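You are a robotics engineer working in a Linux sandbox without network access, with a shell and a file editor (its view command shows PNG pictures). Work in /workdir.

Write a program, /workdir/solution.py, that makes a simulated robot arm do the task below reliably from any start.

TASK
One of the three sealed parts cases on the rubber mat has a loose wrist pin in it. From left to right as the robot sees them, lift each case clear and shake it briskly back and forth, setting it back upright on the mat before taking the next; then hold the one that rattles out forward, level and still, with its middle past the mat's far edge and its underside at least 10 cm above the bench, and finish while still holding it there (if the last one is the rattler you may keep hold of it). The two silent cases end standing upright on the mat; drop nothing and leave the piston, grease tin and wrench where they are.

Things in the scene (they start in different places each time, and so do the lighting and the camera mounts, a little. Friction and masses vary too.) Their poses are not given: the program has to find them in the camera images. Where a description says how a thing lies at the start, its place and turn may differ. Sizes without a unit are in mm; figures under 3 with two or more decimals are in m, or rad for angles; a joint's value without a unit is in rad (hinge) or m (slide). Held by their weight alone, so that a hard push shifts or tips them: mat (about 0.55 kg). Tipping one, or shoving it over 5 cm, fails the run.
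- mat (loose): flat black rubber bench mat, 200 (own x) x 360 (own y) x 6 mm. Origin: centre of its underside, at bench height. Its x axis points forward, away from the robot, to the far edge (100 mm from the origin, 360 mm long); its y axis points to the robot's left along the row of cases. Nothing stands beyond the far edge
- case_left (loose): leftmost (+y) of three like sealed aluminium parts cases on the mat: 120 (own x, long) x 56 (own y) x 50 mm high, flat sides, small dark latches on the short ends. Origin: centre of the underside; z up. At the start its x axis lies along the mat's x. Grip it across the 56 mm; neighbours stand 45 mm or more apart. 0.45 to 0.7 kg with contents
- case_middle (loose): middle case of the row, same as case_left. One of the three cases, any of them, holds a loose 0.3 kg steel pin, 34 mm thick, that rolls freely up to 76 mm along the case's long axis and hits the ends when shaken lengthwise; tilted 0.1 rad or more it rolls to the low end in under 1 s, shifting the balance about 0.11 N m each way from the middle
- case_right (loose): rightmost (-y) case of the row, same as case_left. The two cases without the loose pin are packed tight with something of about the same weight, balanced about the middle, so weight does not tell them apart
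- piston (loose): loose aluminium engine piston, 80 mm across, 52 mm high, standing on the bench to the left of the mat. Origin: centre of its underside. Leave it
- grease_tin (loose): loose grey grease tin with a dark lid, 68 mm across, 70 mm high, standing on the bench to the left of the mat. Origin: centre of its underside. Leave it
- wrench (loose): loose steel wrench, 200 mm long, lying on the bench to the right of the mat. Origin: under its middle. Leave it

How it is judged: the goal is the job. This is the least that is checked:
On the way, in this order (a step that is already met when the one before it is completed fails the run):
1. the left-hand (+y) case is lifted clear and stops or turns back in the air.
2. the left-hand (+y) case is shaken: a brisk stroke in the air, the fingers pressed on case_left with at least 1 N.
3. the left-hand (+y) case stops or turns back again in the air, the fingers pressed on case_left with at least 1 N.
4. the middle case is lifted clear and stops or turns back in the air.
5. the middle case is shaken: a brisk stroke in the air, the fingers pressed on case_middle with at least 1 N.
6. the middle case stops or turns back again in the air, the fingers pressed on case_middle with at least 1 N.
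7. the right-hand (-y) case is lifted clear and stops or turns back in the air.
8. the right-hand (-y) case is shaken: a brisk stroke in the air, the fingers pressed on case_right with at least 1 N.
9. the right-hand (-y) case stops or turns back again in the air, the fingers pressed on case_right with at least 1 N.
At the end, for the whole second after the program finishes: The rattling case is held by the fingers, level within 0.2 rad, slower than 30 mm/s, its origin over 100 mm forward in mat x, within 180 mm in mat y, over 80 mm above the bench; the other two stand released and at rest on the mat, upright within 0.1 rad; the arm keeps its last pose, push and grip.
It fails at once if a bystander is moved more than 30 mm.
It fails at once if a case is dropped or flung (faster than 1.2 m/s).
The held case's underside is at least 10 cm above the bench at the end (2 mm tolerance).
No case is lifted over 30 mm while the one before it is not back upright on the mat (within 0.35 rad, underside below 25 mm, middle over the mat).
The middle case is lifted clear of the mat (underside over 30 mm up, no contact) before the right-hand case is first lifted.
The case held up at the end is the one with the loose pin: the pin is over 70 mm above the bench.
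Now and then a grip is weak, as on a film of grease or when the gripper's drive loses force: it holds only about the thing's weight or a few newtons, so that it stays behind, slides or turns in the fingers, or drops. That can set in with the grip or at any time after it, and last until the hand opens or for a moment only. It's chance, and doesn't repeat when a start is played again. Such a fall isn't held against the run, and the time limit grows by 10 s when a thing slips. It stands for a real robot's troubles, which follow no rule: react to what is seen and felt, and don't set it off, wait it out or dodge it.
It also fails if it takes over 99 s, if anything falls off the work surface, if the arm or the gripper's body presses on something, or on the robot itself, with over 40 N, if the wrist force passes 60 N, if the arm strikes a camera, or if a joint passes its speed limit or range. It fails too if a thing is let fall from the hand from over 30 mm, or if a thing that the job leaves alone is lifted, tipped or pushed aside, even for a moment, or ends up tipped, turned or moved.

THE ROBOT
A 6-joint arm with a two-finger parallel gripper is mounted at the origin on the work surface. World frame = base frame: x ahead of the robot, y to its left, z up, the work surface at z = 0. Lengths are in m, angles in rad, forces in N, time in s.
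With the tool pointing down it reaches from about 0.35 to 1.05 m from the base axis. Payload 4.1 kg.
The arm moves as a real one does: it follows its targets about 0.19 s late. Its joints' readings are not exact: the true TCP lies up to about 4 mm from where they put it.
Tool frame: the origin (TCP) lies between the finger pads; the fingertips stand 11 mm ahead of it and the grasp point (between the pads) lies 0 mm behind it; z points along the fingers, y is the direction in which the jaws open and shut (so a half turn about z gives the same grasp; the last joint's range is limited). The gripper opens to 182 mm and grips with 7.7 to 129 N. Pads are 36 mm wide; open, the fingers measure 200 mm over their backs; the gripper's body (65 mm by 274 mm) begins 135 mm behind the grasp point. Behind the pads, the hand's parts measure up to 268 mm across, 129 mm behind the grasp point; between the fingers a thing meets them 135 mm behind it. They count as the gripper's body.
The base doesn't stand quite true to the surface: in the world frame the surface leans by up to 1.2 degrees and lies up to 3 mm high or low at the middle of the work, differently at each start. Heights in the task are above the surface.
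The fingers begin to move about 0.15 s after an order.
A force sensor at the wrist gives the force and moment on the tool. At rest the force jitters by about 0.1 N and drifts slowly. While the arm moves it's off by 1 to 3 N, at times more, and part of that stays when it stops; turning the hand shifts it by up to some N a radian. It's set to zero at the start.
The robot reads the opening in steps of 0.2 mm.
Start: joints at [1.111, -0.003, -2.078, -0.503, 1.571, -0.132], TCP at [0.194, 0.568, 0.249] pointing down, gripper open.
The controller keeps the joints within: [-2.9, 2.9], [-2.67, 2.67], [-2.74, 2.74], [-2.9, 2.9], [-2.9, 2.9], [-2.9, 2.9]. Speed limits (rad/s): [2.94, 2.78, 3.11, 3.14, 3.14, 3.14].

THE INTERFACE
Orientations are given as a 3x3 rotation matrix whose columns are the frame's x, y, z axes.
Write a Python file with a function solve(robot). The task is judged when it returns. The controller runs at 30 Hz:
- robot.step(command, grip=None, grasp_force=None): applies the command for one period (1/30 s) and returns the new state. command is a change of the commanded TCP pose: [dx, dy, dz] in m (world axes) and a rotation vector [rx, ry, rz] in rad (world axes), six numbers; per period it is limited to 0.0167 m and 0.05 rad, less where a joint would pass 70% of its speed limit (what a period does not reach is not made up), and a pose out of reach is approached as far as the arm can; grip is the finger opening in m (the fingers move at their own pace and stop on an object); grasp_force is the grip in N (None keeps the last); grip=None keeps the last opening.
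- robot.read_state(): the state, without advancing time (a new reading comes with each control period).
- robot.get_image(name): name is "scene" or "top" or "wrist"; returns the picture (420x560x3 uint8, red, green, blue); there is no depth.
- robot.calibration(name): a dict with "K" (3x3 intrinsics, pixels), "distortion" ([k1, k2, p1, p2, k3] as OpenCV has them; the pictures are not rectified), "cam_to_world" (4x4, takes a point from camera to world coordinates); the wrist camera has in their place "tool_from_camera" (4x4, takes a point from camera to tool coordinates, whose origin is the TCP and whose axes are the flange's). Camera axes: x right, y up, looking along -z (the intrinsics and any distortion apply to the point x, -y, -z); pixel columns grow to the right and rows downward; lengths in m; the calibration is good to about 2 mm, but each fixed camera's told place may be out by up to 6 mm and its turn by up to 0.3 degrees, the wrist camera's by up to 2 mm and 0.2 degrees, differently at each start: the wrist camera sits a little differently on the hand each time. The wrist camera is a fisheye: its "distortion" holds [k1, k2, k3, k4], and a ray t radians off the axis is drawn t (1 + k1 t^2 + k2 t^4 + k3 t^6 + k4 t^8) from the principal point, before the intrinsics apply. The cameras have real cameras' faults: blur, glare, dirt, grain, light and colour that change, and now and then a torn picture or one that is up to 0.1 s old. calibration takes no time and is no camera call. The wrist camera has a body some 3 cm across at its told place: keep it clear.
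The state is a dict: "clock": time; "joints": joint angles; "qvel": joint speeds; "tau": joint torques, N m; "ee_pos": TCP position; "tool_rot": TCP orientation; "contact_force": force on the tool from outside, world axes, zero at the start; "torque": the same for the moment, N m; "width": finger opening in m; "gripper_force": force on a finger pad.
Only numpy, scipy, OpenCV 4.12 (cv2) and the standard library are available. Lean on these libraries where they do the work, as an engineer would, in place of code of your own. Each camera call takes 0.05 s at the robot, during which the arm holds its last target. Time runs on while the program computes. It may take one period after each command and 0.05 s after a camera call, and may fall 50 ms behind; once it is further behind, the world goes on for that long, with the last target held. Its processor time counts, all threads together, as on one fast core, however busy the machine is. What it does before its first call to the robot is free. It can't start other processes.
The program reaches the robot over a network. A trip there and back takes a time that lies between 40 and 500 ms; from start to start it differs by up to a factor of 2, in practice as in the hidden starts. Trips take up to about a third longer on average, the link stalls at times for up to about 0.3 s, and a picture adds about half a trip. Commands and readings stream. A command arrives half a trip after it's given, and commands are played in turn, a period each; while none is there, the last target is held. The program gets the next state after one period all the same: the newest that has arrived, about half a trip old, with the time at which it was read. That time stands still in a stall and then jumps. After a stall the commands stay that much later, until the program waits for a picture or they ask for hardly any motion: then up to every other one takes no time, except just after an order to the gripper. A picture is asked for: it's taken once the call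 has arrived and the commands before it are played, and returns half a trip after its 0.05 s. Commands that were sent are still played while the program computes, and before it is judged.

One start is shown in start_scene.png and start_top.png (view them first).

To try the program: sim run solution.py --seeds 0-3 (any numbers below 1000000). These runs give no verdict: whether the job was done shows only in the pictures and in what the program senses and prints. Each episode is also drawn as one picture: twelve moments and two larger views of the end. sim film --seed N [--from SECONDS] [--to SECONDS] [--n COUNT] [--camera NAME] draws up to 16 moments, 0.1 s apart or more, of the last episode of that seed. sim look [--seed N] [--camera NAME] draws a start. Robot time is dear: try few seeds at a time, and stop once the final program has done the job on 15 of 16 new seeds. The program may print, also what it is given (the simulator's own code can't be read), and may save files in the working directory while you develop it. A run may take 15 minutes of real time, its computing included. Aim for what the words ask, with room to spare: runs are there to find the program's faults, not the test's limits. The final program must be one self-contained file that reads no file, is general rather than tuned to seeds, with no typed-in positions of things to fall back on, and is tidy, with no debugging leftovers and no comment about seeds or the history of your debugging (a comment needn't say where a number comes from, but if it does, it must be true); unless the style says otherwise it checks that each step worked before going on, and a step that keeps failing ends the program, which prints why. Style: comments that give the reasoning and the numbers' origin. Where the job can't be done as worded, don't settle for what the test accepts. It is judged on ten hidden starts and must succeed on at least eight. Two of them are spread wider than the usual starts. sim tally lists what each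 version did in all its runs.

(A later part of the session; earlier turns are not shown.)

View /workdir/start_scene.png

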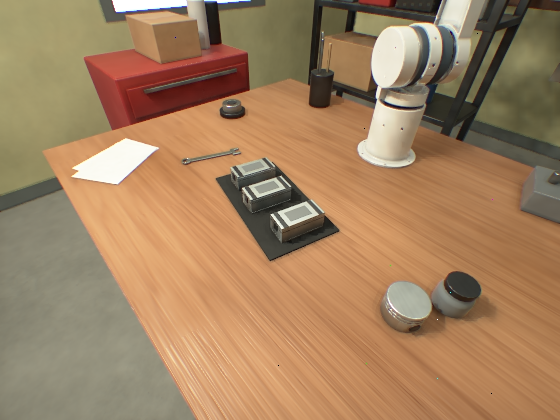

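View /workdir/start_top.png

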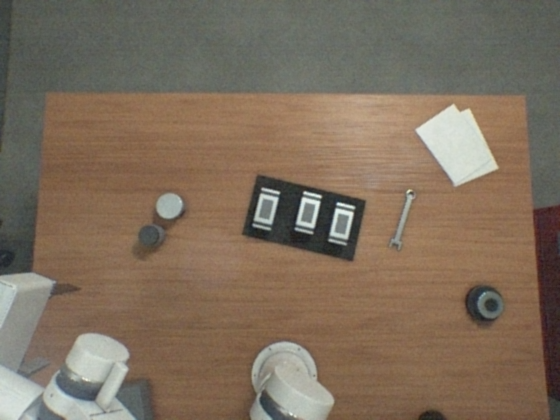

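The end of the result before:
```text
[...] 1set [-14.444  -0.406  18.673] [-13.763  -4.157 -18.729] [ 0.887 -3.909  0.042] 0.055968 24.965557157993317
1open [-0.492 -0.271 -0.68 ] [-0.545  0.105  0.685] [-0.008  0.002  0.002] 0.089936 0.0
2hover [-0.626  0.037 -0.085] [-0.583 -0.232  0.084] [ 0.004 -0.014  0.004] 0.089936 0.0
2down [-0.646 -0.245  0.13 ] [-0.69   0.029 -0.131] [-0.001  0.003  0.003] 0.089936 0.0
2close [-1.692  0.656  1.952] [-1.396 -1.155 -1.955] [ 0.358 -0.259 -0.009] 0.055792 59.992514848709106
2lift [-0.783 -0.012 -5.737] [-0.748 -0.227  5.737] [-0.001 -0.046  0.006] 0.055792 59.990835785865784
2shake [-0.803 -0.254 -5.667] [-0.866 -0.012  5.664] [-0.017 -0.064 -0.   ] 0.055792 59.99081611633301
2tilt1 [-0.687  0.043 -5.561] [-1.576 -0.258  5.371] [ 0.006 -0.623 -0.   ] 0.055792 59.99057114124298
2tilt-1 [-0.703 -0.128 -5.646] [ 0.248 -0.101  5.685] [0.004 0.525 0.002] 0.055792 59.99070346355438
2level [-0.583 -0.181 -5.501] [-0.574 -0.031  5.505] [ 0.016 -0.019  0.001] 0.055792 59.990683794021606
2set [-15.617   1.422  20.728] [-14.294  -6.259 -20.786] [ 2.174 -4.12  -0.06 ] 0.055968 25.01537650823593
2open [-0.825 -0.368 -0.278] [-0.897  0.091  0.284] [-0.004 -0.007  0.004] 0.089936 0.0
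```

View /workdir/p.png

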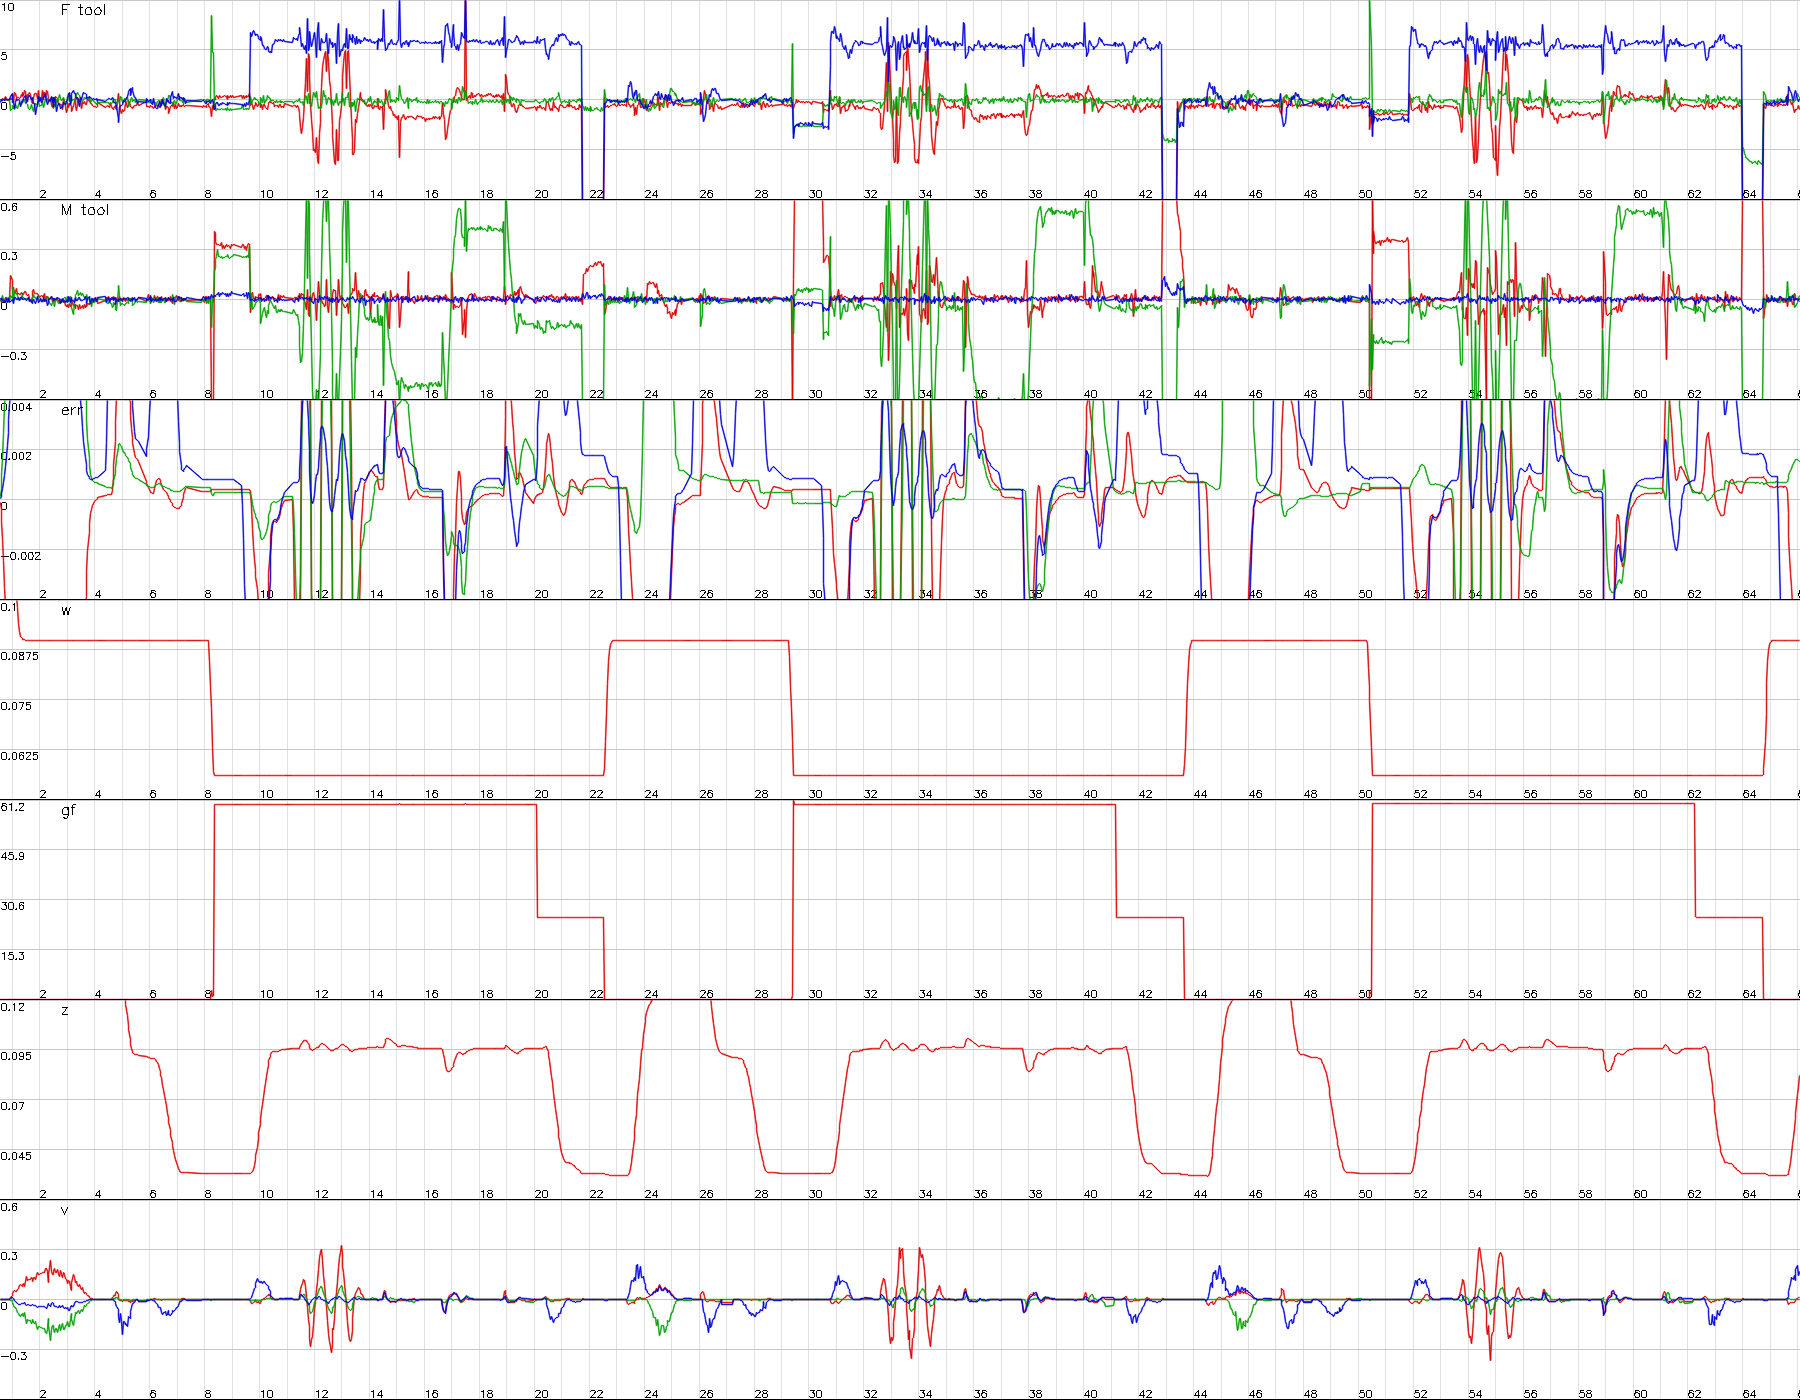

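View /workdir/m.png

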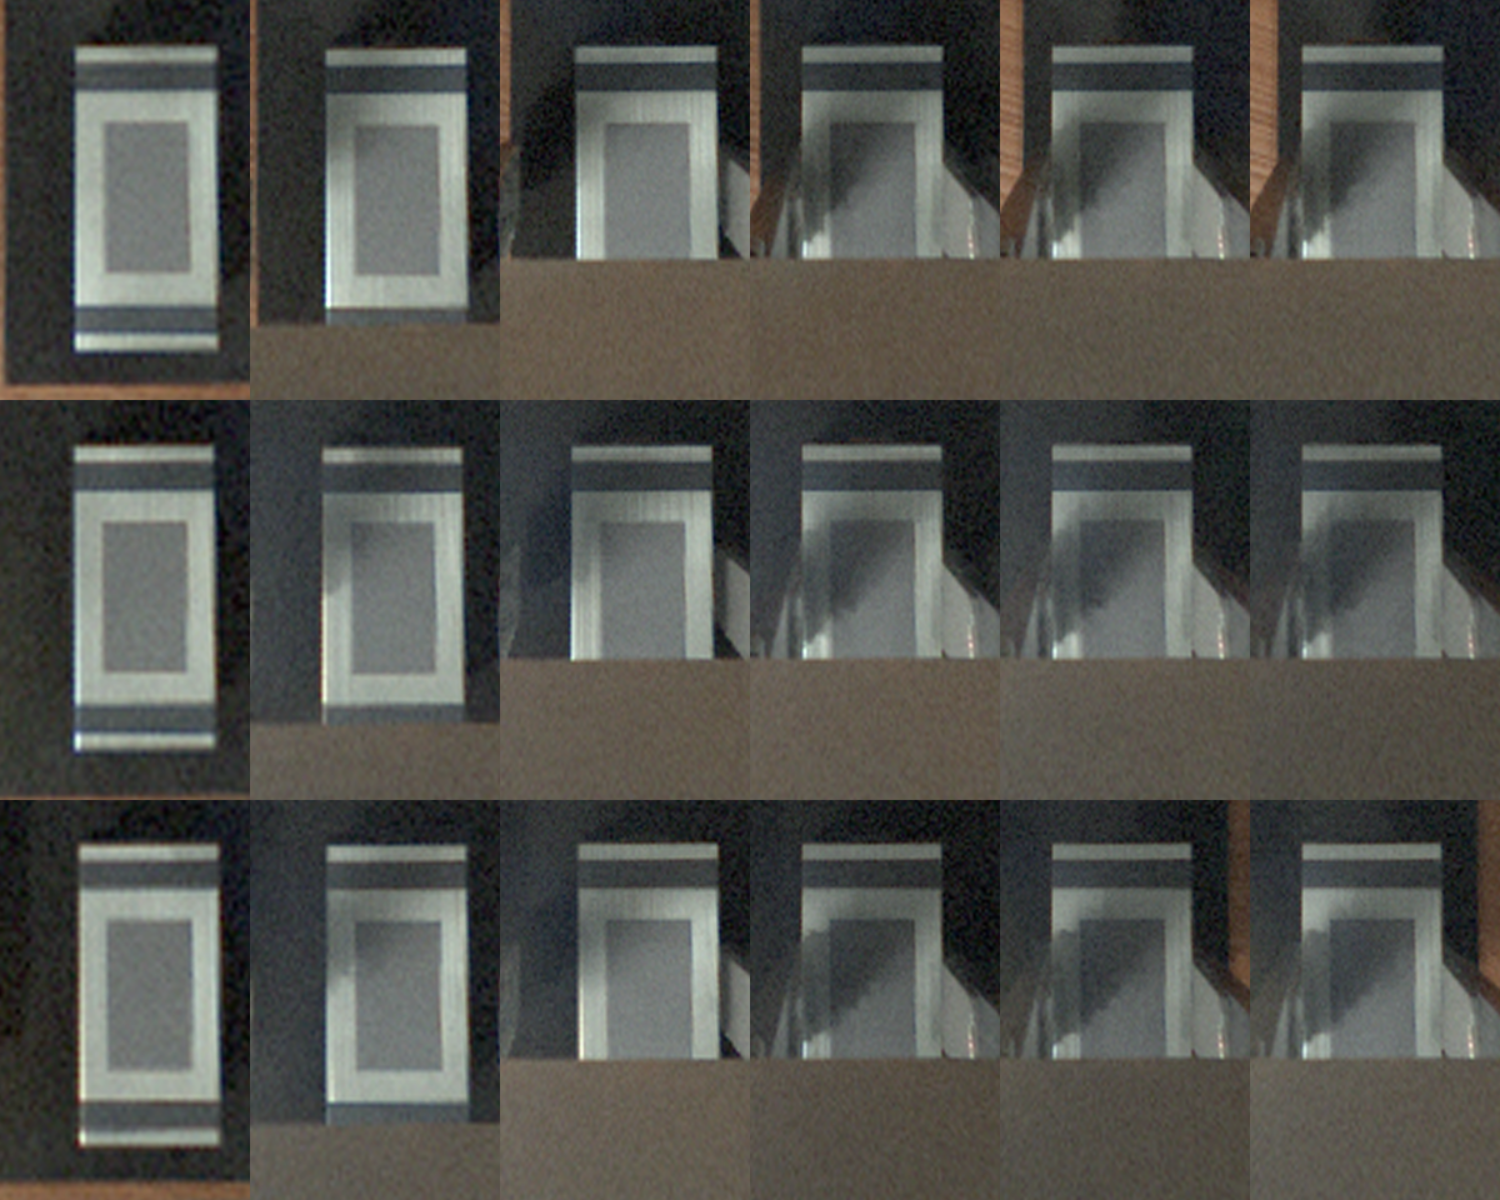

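```bash
cd /workdir; cat > solution.py <<'E'
"""Shake three parts cases in turn and hold out the one with the loose pin.

Seeing:  every lid carries the same pattern, whose edges are fitted in the pictures: first
         in a fixed camera, then in the wrist camera, both on the mat and in the hand.
Feeling: at 30 readings a second the pin's knocks are mostly missed, so after its shake each
         case is also tilted both ways; a loose pin shows as a step in the wrist moment.
Slips:   a case that moves in the fingers is set down, one that falls is looked for, and
         either is then gripped afresh.

Units are m, rad, N and s. Poses are 4x4 matrices; a case's pose is that of its lid's centre.
"""
from dataclasses import dataclass

import cv2
import numpy as np
from scipy.ndimage import gaussian_filter1d, map_coordinates
from scipy.optimize import least_squares
from scipy.spatial.transform import Rotation

RATE = 30

# Sizes from the task.
CASE_L, CASE_W, CASE_H = 0.120, 0.056, 0.050
MAT_L, MAT_W, MAT_H = 0.200, 0.360, 0.006
LID_Z = MAT_H + CASE_H
PAD_W, FINGER_T = 0.036, 0.009
BODY_HALF_T, BODY_BACK = 0.0325, 0.135
PIN_MOMENT = 0.11

# The lid's pattern, measured in rectified wrist pictures (distances from its centre).
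BAND_IN, BAND_OUT = 0.042, 0.054
PANEL_X, PANEL_Y = 0.030, 0.0168

OPENING = 0.092       # centres each 9 mm finger in the narrowest gap, 45 mm
GRIP_DEPTH = 0.026    # TCP below the lid: level with the case's middle, tips 13 mm off the mat
HOVER_Z = 0.15        # the wrist camera sees a whole lid from here
LIFT = 0.052          # well over the 30 mm that count as clear, yet a short way to fall
FIRM_GRIP = 60.0      # holds against the shake and the pin's knocks
LIGHT_GRIP = 18.0     # for setting down: the pads slide before the stiff arm nears 60 N
SHOW_X = 0.145        # in mat x: 45 mm past the far edge
SHOW_Z = 0.130        # underside: 30 mm over the 10 cm asked, as the bench's height is uncertain
TRIES = 5


class Failure(Exception):
    """The job cannot be carried on."""


class Slip(Exception):
    """The case is no longer held as it was gripped."""


# ---------------------------------------------------------------- geometry

def pose(xyz=(0, 0, 0), rotvec=(0, 0, 0)):
    T = np.eye(4)
    T[:3, :3] = Rotation.from_rotvec(rotvec).as_matrix()
    T[:3, 3] = xyz
    return T


def flat_pose(x, y, z, yaw):
    return pose((x, y, z), (0, 0, yaw))


def raised(T, dz):
    return pose((0, 0, dz)) @ T


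def apply(T, points):
    return points @ T[:3, :3].T + T[:3, 3]


def yaw_of(T):
    return np.arctan2(T[1, 0], T[0, 0])


def levelled(T):
    return flat_pose(*T[:3, 3], yaw_of(T))


def difference(A, B):
    """Shift and turn from pose A to pose B, in world axes."""
    return B[:3, 3] - A[:3, 3], Rotation.from_matrix(B[:3, :3] @ A[:3, :3].T).as_rotvec()


def apart(A, B):
    """Horizontal distance between two poses."""
    return np.linalg.norm(A[:2, 3] - B[:2, 3])


inv = np.linalg.inv
FLIP = np.diag([1.0, -1.0, -1.0, 1.0])    # z up <-> z down; also told camera axes <-> OpenCV's


# ---------------------------------------------------------------- vision

def edge_model(segments, spacing):
    """Points along edges, with normals from dark to bright, mirrored into all four quadrants."""
    points, normals = [], []
    for start, end, normal in segments:
        start, end = np.array(start), np.array(end)
        count = max(1, round(np.linalg.norm(end - start) / spacing))
        for u in (np.arange(count) + 0.5) / count:
            for mirror in ((1, 1), (1, -1), (-1, 1), (-1, -1)):
                points.append([*((start + u * (end - start)) * mirror), 0.0])
                normals.append([*np.multiply(normal, mirror), 0.0])
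    return np.array(points), np.array(normals)


LID_EDGES = edge_model([
    ((CASE_L / 2, 0), (CASE_L / 2, 0.025), (-1, 0)),
    ((BAND_OUT, 0), (BAND_OUT, 0.025), (1, 0)),
    ((BAND_IN, 0), (BAND_IN, 0.025), (-1, 0)),
    ((0, CASE_W / 2), (0.040, CASE_W / 2), (0, -1)),
    ((PANEL_X, 0), (PANEL_X, 0.014), (1, 0)),
    ((0, PANEL_Y), (0.027, PANEL_Y), (0, 1))], 0.004)
MAT_EDGES = edge_model([
    ((MAT_L / 2, 0), (MAT_L / 2, MAT_W / 2), (1, 0)),
    ((0, MAT_W / 2), (MAT_L / 2, MAT_W / 2), (0, 1))], 0.015)

CELL = 0.003          # grid of the coarse search, about one pixel of the top camera
MIN_SCORE = 0.5       # clutter scores near 0, a lid with every edge showing near 1


def lid_template():
    """The lid on the black mat, rows along its length, in rough relative brightness."""
    x, y = np.abs(np.mgrid[-70:71, -37:38]) * 0.001
    shade = np.where((x < CASE_L / 2) & (y < CASE_W / 2), 1.0, 0.15)
    shade[(x < PANEL_X) & (y < PANEL_Y)] = 0.65
    shade[(x > BAND_IN) & (x < BAND_OUT) & (y < CASE_W / 2)] = 0.25
    shade = cv2.GaussianBlur(shade.astype(np.float32), (0, 0), 2.0)
    return cv2.resize(shade, (25, 47), interpolation=cv2.INTER_AREA)


class Camera:
    """Turns one camera's pictures into pinhole views."""

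    def __init__(self, robot, name):
        self.robot, self.name = robot, name
        told = robot.calibration(name)
        K, distortion = np.array(told["K"], float), np.array(told["distortion"], float)
        self.on_hand = "tool_from_camera" in told
        self.mount = np.array(told["tool_from_camera" if self.on_hand else "cam_to_world"]) @ FLIP
        if self.on_hand:
            # A little finer than the fisheye's centre, and wide enough for the whole mat.
            self.K = np.array([[240.0, 0, 320], [0, 240.0, 220], [0, 0, 1]])
            self.maps = cv2.fisheye.initUndistortRectifyMap(
                K, distortion, np.eye(3), self.K, (640, 320), cv2.CV_32FC1)
            # Hide every ray that runs into the gripper's body.
            rows, cols = np.mgrid[:320, :640]
            rays = np.dstack([cols, rows, np.ones_like(rows)]) @ inv(self.K).T @ self.mount[:3, :3].T
            eye = self.mount[:3, 3]
            self.hidden = eye[0] + rays[..., 0] / rays[..., 2] * (-BODY_BACK - eye[2]) < BODY_HALF_T
        else:
            self.K = K
            self.maps = cv2.initUndistortRectifyMap(K, distortion, None, K, (560, 420), cv2.CV_32FC1)
            self.hidden = np.zeros((420, 560), bool)

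    def look(self, tool):
        """A new view, taken with the hand at rest at the pose `tool`."""
        gray = self.robot.get_image(self.name).astype(np.float32).mean(axis=2)
        gray = cv2.remap(gray, *self.maps, cv2.INTER_CUBIC)
        gray = cv2.GaussianBlur(gray, (0, 0), 0.8 if self.on_hand else 0.4)
        gray[self.hidden] = np.nan
        return View(gray, self.K @ inv(tool @ self.mount if self.on_hand else self.mount)[:3])


class View:
    """A grey picture (NaN where nothing is seen) and its 3x4 projection from the world."""

    def __init__(self, gray, projection):
        self.gray, self.projection = gray, projection

    def pixels(self, T, points):
        """Pixels of points given in the frame T (or in each of a stack of frames)."""
        P = self.projection @ T
        uvw = points @ np.swapaxes(P[..., :3], -1, -2) + P[..., None, :, 3]
        return uvw[..., :2] / uvw[..., 2:]

    def sample(self, T, points):
        uv = self.pixels(T, points)
        return map_coordinates(self.gray, [uv[..., 1], uv[..., 0]], order=1, cval=np.nan)

    def score(self, T, model, reach=0.0025):
        """Mean contrast across the model's edges, each capped so that shadows hardly matter."""
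        points, normals = model
        bright, dark = (self.sample(T, points + side * reach * normals) for side in (1, -1))
        votes = np.tanh((bright - dark) / (bright + dark + 10) / 0.06)
        # A pose that shows under 40% of the edges must not win on the few that it does show.
        return np.nansum(votes, -1) / np.maximum(np.isfinite(votes).sum(-1), 0.4 * len(points))

    def refine(self, T, model, spread, reaches=(0.005, 0.003, 0.002)):
        """Fit the model's edges; `spread` is how far T may be off along and about its own axes."""
        points, normals = model
        along = np.cross(normals, [0, 0, 1])
        spread = np.array(spread)

        def moved(q):
            return T @ pose(q[:3] * spread[:3], q[3:] * spread[3:])

        q = np.zeros(6)
        for reach in reaches:
            now = moved(q)
            offsets = np.linspace(-reach, reach, 21)
            probes = points[:, None] + offsets[:, None] * normals[:, None]
            profiles = self.sample(now, probes.reshape(-1, 3)).reshape(len(points), -1)
            slopes = gaussian_filter1d(np.gradient(profiles, axis=1), 1.5, axis=1, mode="nearest")
            peak = np.nan_to_num(slopes).argmax(axis=1)
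            found = (np.isfinite(slopes).all(axis=1) & (slopes.max(axis=1) > 0)
                     & (peak > 0) & (peak < len(offsets) - 1))
            if found.sum() < 12:
                break
            edge = probes[found, peak[found]]
            seen = self.pixels(now, edge)
            across = (self.pixels(now, edge + 0.001 * along[found]) - seen)[:, ::-1] * [1, -1]
            across /= np.linalg.norm(across, axis=1, keepdims=True)

            def misfit(q):
                # An edge is located to about 0.4 pixels.
                miss = ((self.pixels(moved(q), points[found]) - seen) * across).sum(axis=1)
                return np.r_[miss / 0.4, q]

            q = least_squares(misfit, q, loss="cauchy", max_nfev=8).x
        return moved(q)

    def find_lids(self, centre, radius, yaws, count):
        """Up to `count` lids lying about level within `radius` of `centre`, best match first."""
        template = lid_template()
        half = round((radius + CASE_L / 2) / CELL)
        gray = np.nan_to_num(self.gray, nan=float(np.nanmedian(self.gray)))
        grid = np.array([[0, CELL, -half * CELL], [CELL, 0, -half * CELL], [0, 0, 0], [0, 0, 1]])
        hits = []
        for yaw in yaws:
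            plane = flat_pose(*centre, LID_Z, yaw)
            plan = cv2.warpPerspective(gray, self.projection @ plane @ grid, (2 * half + 1,) * 2,
                                       flags=cv2.INTER_LINEAR | cv2.WARP_INVERSE_MAP)
            match = cv2.matchTemplate(plan, template, cv2.TM_CCOEFF_NORMED)
            peaks = (match > 0.4) & (match == cv2.dilate(match, np.ones((11, 11), np.uint8)))
            for cell in np.argwhere(peaks):
                x, y = (cell + np.array(template.shape) // 2 - half) * CELL
                hits.append((match[tuple(cell)], plane @ pose((x, y, 0))))
        lids, tried = [], []
        for _, T in sorted(hits, key=lambda hit: -hit[0]):
            if len(lids) == count or len(tried) == count + 4:
                break
            if all(apart(T, other) > 0.045 for other in tried):
                tried.append(T)
                T = self.refine(T, LID_EDGES, (0.01, 0.01, 0.006, 0.02, 0.02, 0.1))
                if self.score(T, LID_EDGES) > MIN_SCORE:
                    lids.append(T)
        return lids

    def find_mat(self, lids):
        """The mat under the row of cases, or None."""
        yaw = np.mean([yaw_of(T) for T in lids])
        guess = flat_pose(*np.mean([T[:2, 3] for T in lids], axis=0), MAT_H, yaw)
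        shifts = np.arange(-0.048, 0.05, 0.006)
        options = np.array([guess @ pose((x, y, 0)) for x in shifts for y in shifts])
        best = options[self.score(options, MAT_EDGES, 0.006).argmax()]
        mat = self.refine(best, MAT_EDGES, (0.01, 0.01, 0.003, 0.005, 0.005, 0.03), (0.012, 0.008))
        return levelled(mat) if self.score(mat, MAT_EDGES, 0.005) > MIN_SCORE else None

    def find_held_lid(self, T):
        """The lid of a held case expected at T, or None. The pads leave it free only to slide
        along x and z and to turn about y."""
        spread = (0.01, 0.003, 0.01, 0.01, 0.2, 0.01)
        lid = self.refine(T, LID_EDGES, spread)
        if self.score(lid, LID_EDGES) > 0.7:
            return lid
        turns = np.array([T @ pose((0, 0, -GRIP_DEPTH), (0, pitch, 0))
                          for pitch in np.arange(-1.2, 1.45, 0.1)])
        slides = np.array([pose((x, 0, GRIP_DEPTH + z)) for x in np.arange(-0.06, 0.061, 0.003)
                           for z in np.arange(-0.035, 0.021, 0.005)])
        options = (turns[:, None] @ slides).reshape(-1, 4, 4)
        sparse = tuple(part[::5] for part in LID_EDGES)
        best = options[np.argsort(-self.score(options, sparse, 0.003))[:200]]
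        best = best[np.argsort(-self.score(best, LID_EDGES))[:5]]
        lids = [lid] + [self.refine(option, LID_EDGES, spread) for option in best]
        lid = max(lids, key=lambda option: self.score(option, LID_EDGES))
        return lid if self.score(lid, LID_EDGES) > MIN_SCORE else None


# ---------------------------------------------------------------- arm

class Arm:
    """Streams smooth moves. Readings come late, so waits go by what they say and by their clock."""

    def __init__(self, robot):
        self.robot = robot
        self.state = robot.read_state()
        self.target = self.tool
        self.squeeze = None    # the grip force that must be felt while a case is carried

    @property
    def tool(self):
        T = np.eye(4)
        T[:3, :3], T[:3, 3] = self.state["tool_rot"], self.state["ee_pos"]
        return T

    def step(self, target=None, **gripper):
        target = self.target if target is None else target
        self.state = self.robot.step(np.r_[difference(self.target, target)], **gripper)
        self.target = target
        if self.squeeze is not None:
            if self.state["width"] < CASE_W - 0.01:
                raise Slip("it left the fingers")
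            if self.state["gripper_force"] < 0.25 * self.squeeze:
                raise Slip("the grip lost its force")

    def path(self, goal, speed=0.25, seconds=0.5):
        """Poses along a straight minimum-jerk move, whose peak speed is 1.875 times its mean."""
        start = self.target
        shift, turn = difference(start, goal)
        seconds = max(seconds, 1.875 * np.linalg.norm(shift) / speed, 1.875 * np.linalg.norm(turn) / 1.0)
        for t in np.linspace(0, 1, int(np.ceil(seconds * RATE)) + 1)[1:]:
            u = t ** 3 * (10 - 15 * t + 6 * t * t)
            T = pose(rotvec=u * turn) @ start
            T[:3, 3] = start[:3, 3] + u * shift
            yield T

    def move(self, goal, **timing):
        for T in self.path(goal, **timing):
            self.step(T)

    def wait(self, done, seconds):
        """Hold until done() or for `seconds` of the robot's time; says which."""
        end = self.state["clock"] + seconds
        while not done():
            if self.state["clock"] > end:
                return False
            self.step()
        return True

    def settle(self):
        """Wait for the arm to come to rest at its target."""
        def arrived():
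            shift, turn = difference(self.tool, self.target)
            return (np.linalg.norm(shift) < 0.003 and np.linalg.norm(turn) < 0.01
                    and np.abs(self.state["qvel"]).max() < 0.025)

        if self.wait(arrived, 1.5):
            return
        # Motion cut off at a joint's speed limit is not made up by the controller.
        goal, self.target = self.target, self.tool
        self.move(goal, speed=0.05)
        if not self.wait(arrived, 1.5):
            raise Failure("the arm does not reach its target")

    def record(self, seconds):
        """The readings of the next `seconds`, at least five distinct ones."""
        end, states = self.state["clock"] + seconds, {}
        while self.state["clock"] < end or len(states) < 5:
            self.step()
            states[self.state["clock"]] = self.state
        return list(states.values())

    def lift_force(self, seconds=0.15):
        return np.median([state["contact_force"][2] for state in self.record(seconds)])

    def open(self, width):
        self.squeeze = None
        self.step(grip=width, grasp_force=FIRM_GRIP / 2)
        if not self.wait(lambda: abs(self.state["width"] - width) < 0.003, 3.0):
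            raise Failure("the fingers do not open")


# ---------------------------------------------------------------- the job

@dataclass
class Case:
    name: str
    lid: np.ndarray             # where it was last seen standing
    home: np.ndarray = None     # its place on the mat, as measured in the first grip
    shaken: bool = False
    shift: float = None         # how far its balance moves when tilted, N m


class Job:
    def __init__(self, robot):
        self.cameras = {name: Camera(robot, name) for name in ("top", "scene", "wrist")}
        self.arm = Arm(robot)
        self.cases, self.mat = [], None
        self.in_hand = None     # the held case's lid in the tool frame
        self.unloaded = 0.0     # upward wrist force with the hand empty

    def say(self, text):
        print(f"{self.arm.state['clock']:5.1f} s  {text}")

    def look(self, camera="wrist"):
        return self.cameras[camera].look(self.arm.tool)

    # -- finding things

    def survey(self):
        """Find the row of cases and the mat, searching the arm's reach ahead of the base."""
        for camera in ("top", "scene") * 3:
            view = self.look(camera)
            lids = view.find_lids((0.6, 0.0), 0.45, np.arange(-0.96, 1.0, 0.08), 3)
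            if len(lids) == 3 and np.ptp([yaw_of(T) for T in lids]) < 0.2:
                self.mat = view.find_mat(lids)
                if self.mat is not None:
                    lids.sort(key=lambda T: -(inv(self.mat) @ T)[1, 3])
                    self.cases = [Case(name, flat_pose(*T[:2, 3], LID_Z, yaw_of(T)))
                                  for name, T in zip(("left", "middle", "right"), lids)]
                    return
        raise Failure("the three cases and the mat are not to be seen")

    def hover(self, lid, height=HOVER_Z, back=0.015):
        """Stop above a lid, a little behind it since the hand hides what is nearer the robot."""
        arm = self.arm
        if arm.target[2, 3] < HOVER_Z - 0.04:
            arm.move(raised(arm.target, HOVER_Z - 0.03 - arm.target[2, 3]))
        arm.move(flat_pose(*lid[:2, 3], height, yaw_of(lid)) @ pose((-back, 0, 0)) @ FLIP, speed=0.4)
        arm.settle()

    def sight(self, case):
        """Measure a case from above, if it is about where it was; says whether it is."""
        self.hover(case.lid)
        for _ in range(2):    # a picture may be torn
            lids = self.look().find_lids(case.lid[:2, 3], 0.04,
                                         yaw_of(case.lid) + np.arange(-0.16, 0.17, 0.08), 1)
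            if lids:
                case.lid = levelled(lids[0])
                return True
        return False

    def search(self, case):
        """Look all round for a case that has strayed: it is the lid that is not another's."""
        others = [other for other in self.cases if other is not case]
        yaws = yaw_of(self.mat) + np.arange(-np.pi / 2, np.pi / 2, 0.08)
        self.hover(flat_pose(*case.lid[:3, 3], yaw_of(self.mat)), height=0.26, back=0.06)
        for camera in ("wrist", "scene", "top", "wrist"):
            lids = self.look(camera).find_lids(case.lid[:2, 3], 0.25, yaws, 3)
            for other in others:
                lids.sort(key=lambda T: apart(T, other.lid))
                if lids and apart(lids[0], other.lid) < 0.04:
                    other.lid = levelled(lids.pop(0))
            if lids:
                case.lid = levelled(min(lids, key=lambda T: apart(T, case.lid)))
                if self.sight(case):
                    return
        raise Failure(f"the {case.name} case is not to be seen standing upright")

    def locate(self, case):
        if not self.sight(case):
            self.search(case)

    # -- gripping and letting go

    def opening_for(self, case):
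        """The opening that keeps the fingers farthest from both the case and its neighbours."""
        def room(width):
            outline = np.array([(x, side * (width / 2 + y), 0) for side in (1, -1) for y in (0, FINGER_T)
                                for x in np.linspace(-PAD_W / 2, PAD_W / 2, 7)])
            gaps = [(width - CASE_W) / 2]
            for other in self.cases:
                if other is not case:
                    outside = np.abs(apply(inv(other.lid) @ case.lid, outline)[:, :2]) - (CASE_L / 2, CASE_W / 2)
                    gaps.append(outside.max(axis=1).min())
            return min(gaps)

        width = max(np.arange(CASE_W + 0.006, OPENING + 0.001, 0.002), key=room)
        if room(width) < 0.003:
            raise Failure(f"there is no room for the fingers beside the {case.name} case")
        return width

    def held_lid(self, expected):
        """The held case's lid in the tool frame, or None."""
        for _ in range(2):    # a picture may be torn
            tool = self.arm.tool
            lid = self.look().find_held_lid(tool @ expected)
            if lid is not None:
                return inv(tool) @ lid
        return None

    def pick(self, case):
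        """Grip a case across its middle and lift it clear."""
        arm = self.arm
        self.locate(case)
        self.opening = self.opening_for(case)
        arm.open(self.opening)
        grasp = raised(case.lid, -GRIP_DEPTH) @ FLIP
        arm.move(raised(grasp, GRIP_DEPTH + 0.03))
        arm.move(grasp, speed=0.18)
        arm.settle()
        self.unloaded = arm.lift_force()
        arm.step(grip=CASE_W - 0.02, grasp_force=FIRM_GRIP)
        closed = arm.wait(lambda: arm.state["gripper_force"] > 0.8 * FIRM_GRIP, 1.5)
        if not closed or abs(arm.state["width"] - CASE_W) > 0.004:
            raise Slip("the fingers did not close firmly on it")
        self.in_hand = self.held_lid(inv(grasp) @ case.lid)
        if self.in_hand is None:
            raise Slip("it is not seen between the fingers")
        if case.home is None:
            case.home = grasp @ self.in_hand
        print("   dbg", case.lid[:3,3], self.in_hand[:3,3], difference(FLIP, self.in_hand)[1])
        arm.squeeze = FIRM_GRIP
        arm.move(raised(grasp, LIFT), seconds=0.8)
        self.check_grip()

    def check_grip(self):
        """Once at rest, the case must hang in the fingers just as it was gripped."""
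        self.arm.settle()
        for _ in range(2):    # one odd picture is not a slip
            seen = self.held_lid(self.in_hand)
            if seen is None:
                raise Slip("it is not seen between the fingers")
            shift, turn = difference(self.in_hand, seen)
            print("   dbg", shift, turn, self.arm.state["contact_force"][2] - self.unloaded)
            if np.linalg.norm(shift) < 0.005 and np.linalg.norm(turn) < 0.1:
                return
        raise Slip(f"it moved {1000 * np.linalg.norm(shift):.0f} mm and "
                   f"{np.linalg.norm(turn):.2f} rad in the fingers")

    def lower(self, goal, doubt):
        """Lower the case until the mat bears it, which should be within `doubt` of `goal`."""
        arm = self.arm
        hanging = arm.lift_force()
        arm.squeeze = None
        arm.step(grasp_force=LIGHT_GRIP)
        arm.move(raised(goal, doubt), speed=0.15)
        arm.settle()
        # Cases weigh 4.4 N or more. Creeping keeps the overshoot from the delay small.
        speed = 0.004 if doubt < 0.002 else 0.012
        while arm.state["contact_force"][2] < hanging + 2.5 and arm.state["width"] > CASE_W - 0.01:
            if arm.target[2, 3] < goal[2, 3] - doubt - 0.005:
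                self.say("the mat was not felt under the case")
                break
            arm.step(raised(arm.target, -speed / RATE))
        arm.open(self.opening)

    def put_back(self, case, doubt=0.0):
        goal = case.home @ inv(self.in_hand)
        if np.linalg.norm(np.r_[difference(raised(goal, LIFT), self.arm.target)]) > 0.01:
            self.arm.move(raised(goal, LIFT))
        case.lid = levelled(case.home)
        self.lower(goal, doubt)

    def is_home(self, case):
        """A lid seen at its old height over its old place belongs to a case upright on the mat."""
        self.locate(case)
        shift, turn = difference(levelled(case.home), case.lid)
        print("   dbg home", shift, turn)
        return apart(case.home, case.lid) < 0.015 and abs(shift[2]) < 0.008 and abs(turn[2]) < 0.15

    def recover(self, case):
        """After a slip, leave the hand open and the case standing, ready for a fresh grip."""
        arm = self.arm
        carried, arm.squeeze = arm.squeeze is not None, None
        arm.settle()
        if carried and arm.state["width"] > CASE_W - 0.01:
            seen = self.held_lid(self.in_hand)
            print("   dbg rec", None if seen is None else difference(self.in_hand, seen))
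            if seen is not None:
                self.in_hand = seen
                self.put_back(case, doubt=0.008)
                return
            if arm.state["width"] > CASE_W - 0.01:
                self.lower(raised(arm.target, case.home[2, 3] + 0.005 - arm.target[2, 3]), 0.025)
        case.lid = flat_pose(*arm.target[:2, 3], LID_Z, yaw_of(case.lid))
        arm.open(self.opening)

    # -- testing a case

    def shake(self):
        """Three cycles lengthwise, the way the pin rolls. 55 mm each way in 22 periods a cycle
        peaks at 0.47 m/s, just under the controller's 0.5 m/s."""
        arm = self.arm
        centre, cycle, ramp = arm.target, 22, 11
        for i in range(1, 3 * cycle + 1):
            swell = np.sin(np.pi / 2 * min(1, i / ramp, (3 * cycle - i) / ramp)) ** 2
            arm.step(centre @ pose((0.055 * swell * np.sin(2 * np.pi * i / cycle), 0, 0)))
        self.check_grip()

    def balance_shift(self):
        """How far the balance moves each way when the case is tilted: 0.11 N m with the pin.

        The moment about the jaws' axis is a + b * tilt - shift * (side the pin is on). Two steep
        tilts roll the pin to either end; at the third it stays put, which gives the slope b
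        whatever the case weighs."""
        arm = self.arm
        level = arm.target
        rows, moments = [], []
        for tilt, roll_time in ((0.18, 0.3), (-0.18, 0.3), (-0.05, 0.05)):
            arm.move(level @ pose(rotvec=(0, tilt, 0)), seconds=0.55)
            arm.settle()
            arm.wait(lambda: False, roll_time)
            states = arm.record(0.35)
            rows.append([1, np.mean([s["tool_rot"][2, 0] for s in states]), np.sign(tilt)])
            moments.append(np.median([np.dot(s["torque"], s["tool_rot"][:, 1]) for s in states]))
        arm.move(level, seconds=0.3)
        self.check_grip()
        print("   dbg tilt", np.linalg.solve(rows, moments), moments)
        return np.linalg.solve(rows, moments)[2]

    def persist(self, case, step):
        """Run step(case) until it says that it worked, gripping afresh after each slip."""
        for _ in range(TRIES):
            try:
                if step(case):
                    return
            except Slip as slip:
                self.say(f"{case.name} case: {slip}")
                self.recover(case)
        raise Failure(f"the {case.name} case went wrong {TRIES} times")

    def rattler(self):
        """The case with the pin, if all are tested and one stands out."""
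        if any(case.shift is None for case in self.cases):
            return None
        second, first = sorted(self.cases, key=lambda case: case.shift)[-2:]
        return first if first.shift - second.shift > 0.4 * PIN_MOMENT else None

    def examine(self, case):
        """Lift, shake, tilt and put back; the last case is held out at once if it is the one."""
        if case.shift is not None and case is not self.rattler() and self.is_home(case):
            return True
        self.pick(case)
        if not case.shaken:
            self.shake()
            case.shaken = True
        if case.shift is None:
            case.shift = self.balance_shift()
            self.say(f"{case.name} case shaken; its balance shifts {case.shift:+.3f} N m")
        if case is self.rattler():
            return self.hold_out(case)
        self.put_back(case)
        return self.is_home(case)

    def hold_out(self, case):
        """Carry the held case past the mat's far edge and make sure that it stays there."""
        arm = self.arm
        side = np.clip((inv(self.mat) @ case.home)[1, 3], -0.12, 0.12)
        lid = self.mat @ pose((SHOW_X, side, 0))
        lid[2, 3] = case.home[2, 3] - MAT_H + SHOW_Z
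        arm.move(lid @ inv(self.in_hand), speed=0.2)
        arm.settle()
        arm.wait(lambda: False, 0.5)    # time for a slow slide to show
        self.check_grip()
        arm.record(0.1)
        self.say(f"holding out the {case.name} case")
        self.done = True
        return True

    def present(self, case):
        self.pick(case)
        return self.hold_out(case)

    def run(self):
        self.done = False
        self.survey()
        self.arm.step(grip=OPENING)
        for case in self.cases:
            self.persist(case, self.examine)
        if not self.done:
            if self.rattler() is None:
                raise Failure("no case stands out as the one with the pin")
            self.persist(self.rattler(), self.present)


def solve(robot):
    try:
        Job(robot).run()
    except Failure as failure:
        print(f"Giving up: {failure}")
E
cat > wrap.py <<'E'

# ---- development wrapper
import pickle, time as _t, traceback
class _Rec:
    def __init__(s,r): s.r=r; s.log=[]; s.img=[]; s.cal={}; s.last=None
    def read_state(s): s.last=s.r.read_state(); return s.last
    def calibration(s,n): s.cal[n]=s.r.calibration(n); return s.cal[n]
    def get_image(s,n):
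        im=s.r.get_image(n); s.img.append((n,im,s.last)); return im
    def step(s,c,**k):
        k=_inject(s,c,k)
        s.last=s.r.step(c,**k); s.log.append((np.array(c),k,s.last)); return s.last
def _inject(s,c,k): return k
_solve=solve
def solve(robot):
    np.set_printoptions(precision=4,suppress=True)
    r=_Rec(robot)
    try: _solve(r)
    except Exception: print(traceback.format_exc())
    fn='data/r_%d.pkl'%(int(_t.time()*1000)%10**8); print(fn)
    pickle.dump(dict(log=r.log,img=r.img,cal=r.cal),open(fn,'wb'))
E
cat > off.py <<'E'
import pickle,glob,time,numpy as np,solution as S
np.set_printoptions(precision=4,suppress=True)
d=pickle.load(open(sorted(glob.glob('data/q_*'))[-1],'rb'))
class R:
    def calibration(s,n): return d['cal'][n]
    def get_image(s,n): return s.im
r=R(); C={n:S.Camera(r,n) for n in d['cal']}
for tag,n,im,s in d['img']:
    r.im=im; T=np.eye(4);T[:3,:3]=s['tool_rot'];T[:3,3]=s['ee_pos']; t=time.process_time(); v=C[n].look(T)
    if n!='wrist':
        L=v.find_lids((.6,0),.45,np.arange(-.96,1,.08),3)
        for l in L: print(n,l[:3,3],S.yaw_of(l),v.score(l,S.LID_EDGES))
        m=v.find_mat(L); print(m[:3,3],S.yaw_of(m),v.score(m,S.MAT_EDGES,.005))
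    elif 'hover' in tag:
        for l in v.find_lids(T[:2,3],.04,.32+np.arange(-.16,.17,.08),1): print(tag,l[:3,3],S.yaw_of(l),l[2,:2],v.score(l,S.LID_EDGES))
    else:
        for off in (0,.02):
            l=v.find_held_lid(T@S.FLIP@S.pose((off,0,.026))); h=S.inv(T)@l; print(tag,h[:3,3],S.difference(S.FLIP,h)[1],v.score(l,S.LID_EDGES))
    print('  t',round(time.process_time()-t,3))
E
python3 off.py
```

```text
numpy/_core/fromnumeric.py:3860: RuntimeWarning: Mean of empty slice.
  return _methods._mean(a, axis=axis, dtype=dtype,
numpy/_core/_methods.py:144: RuntimeWarning: invalid value encountered in scalar divide
  ret = ret.dtype.type(ret / rcount)
Traceback (most recent call last):
  File "/workdir/off.py", line 13, in <module>
    m=v.find_mat(L); print(m[:3,3],S.yaw_of(m),v.score(m,S.MAT_EDGES,.005))
  File "/workdir/solution.py", line 257, in find_mat
    guess = flat_pose(*np.mean([T[:2, 3] for T in lids], axis=0), MAT_H, yaw)
TypeError: Value after * must be an iterable, not numpy.float64
```

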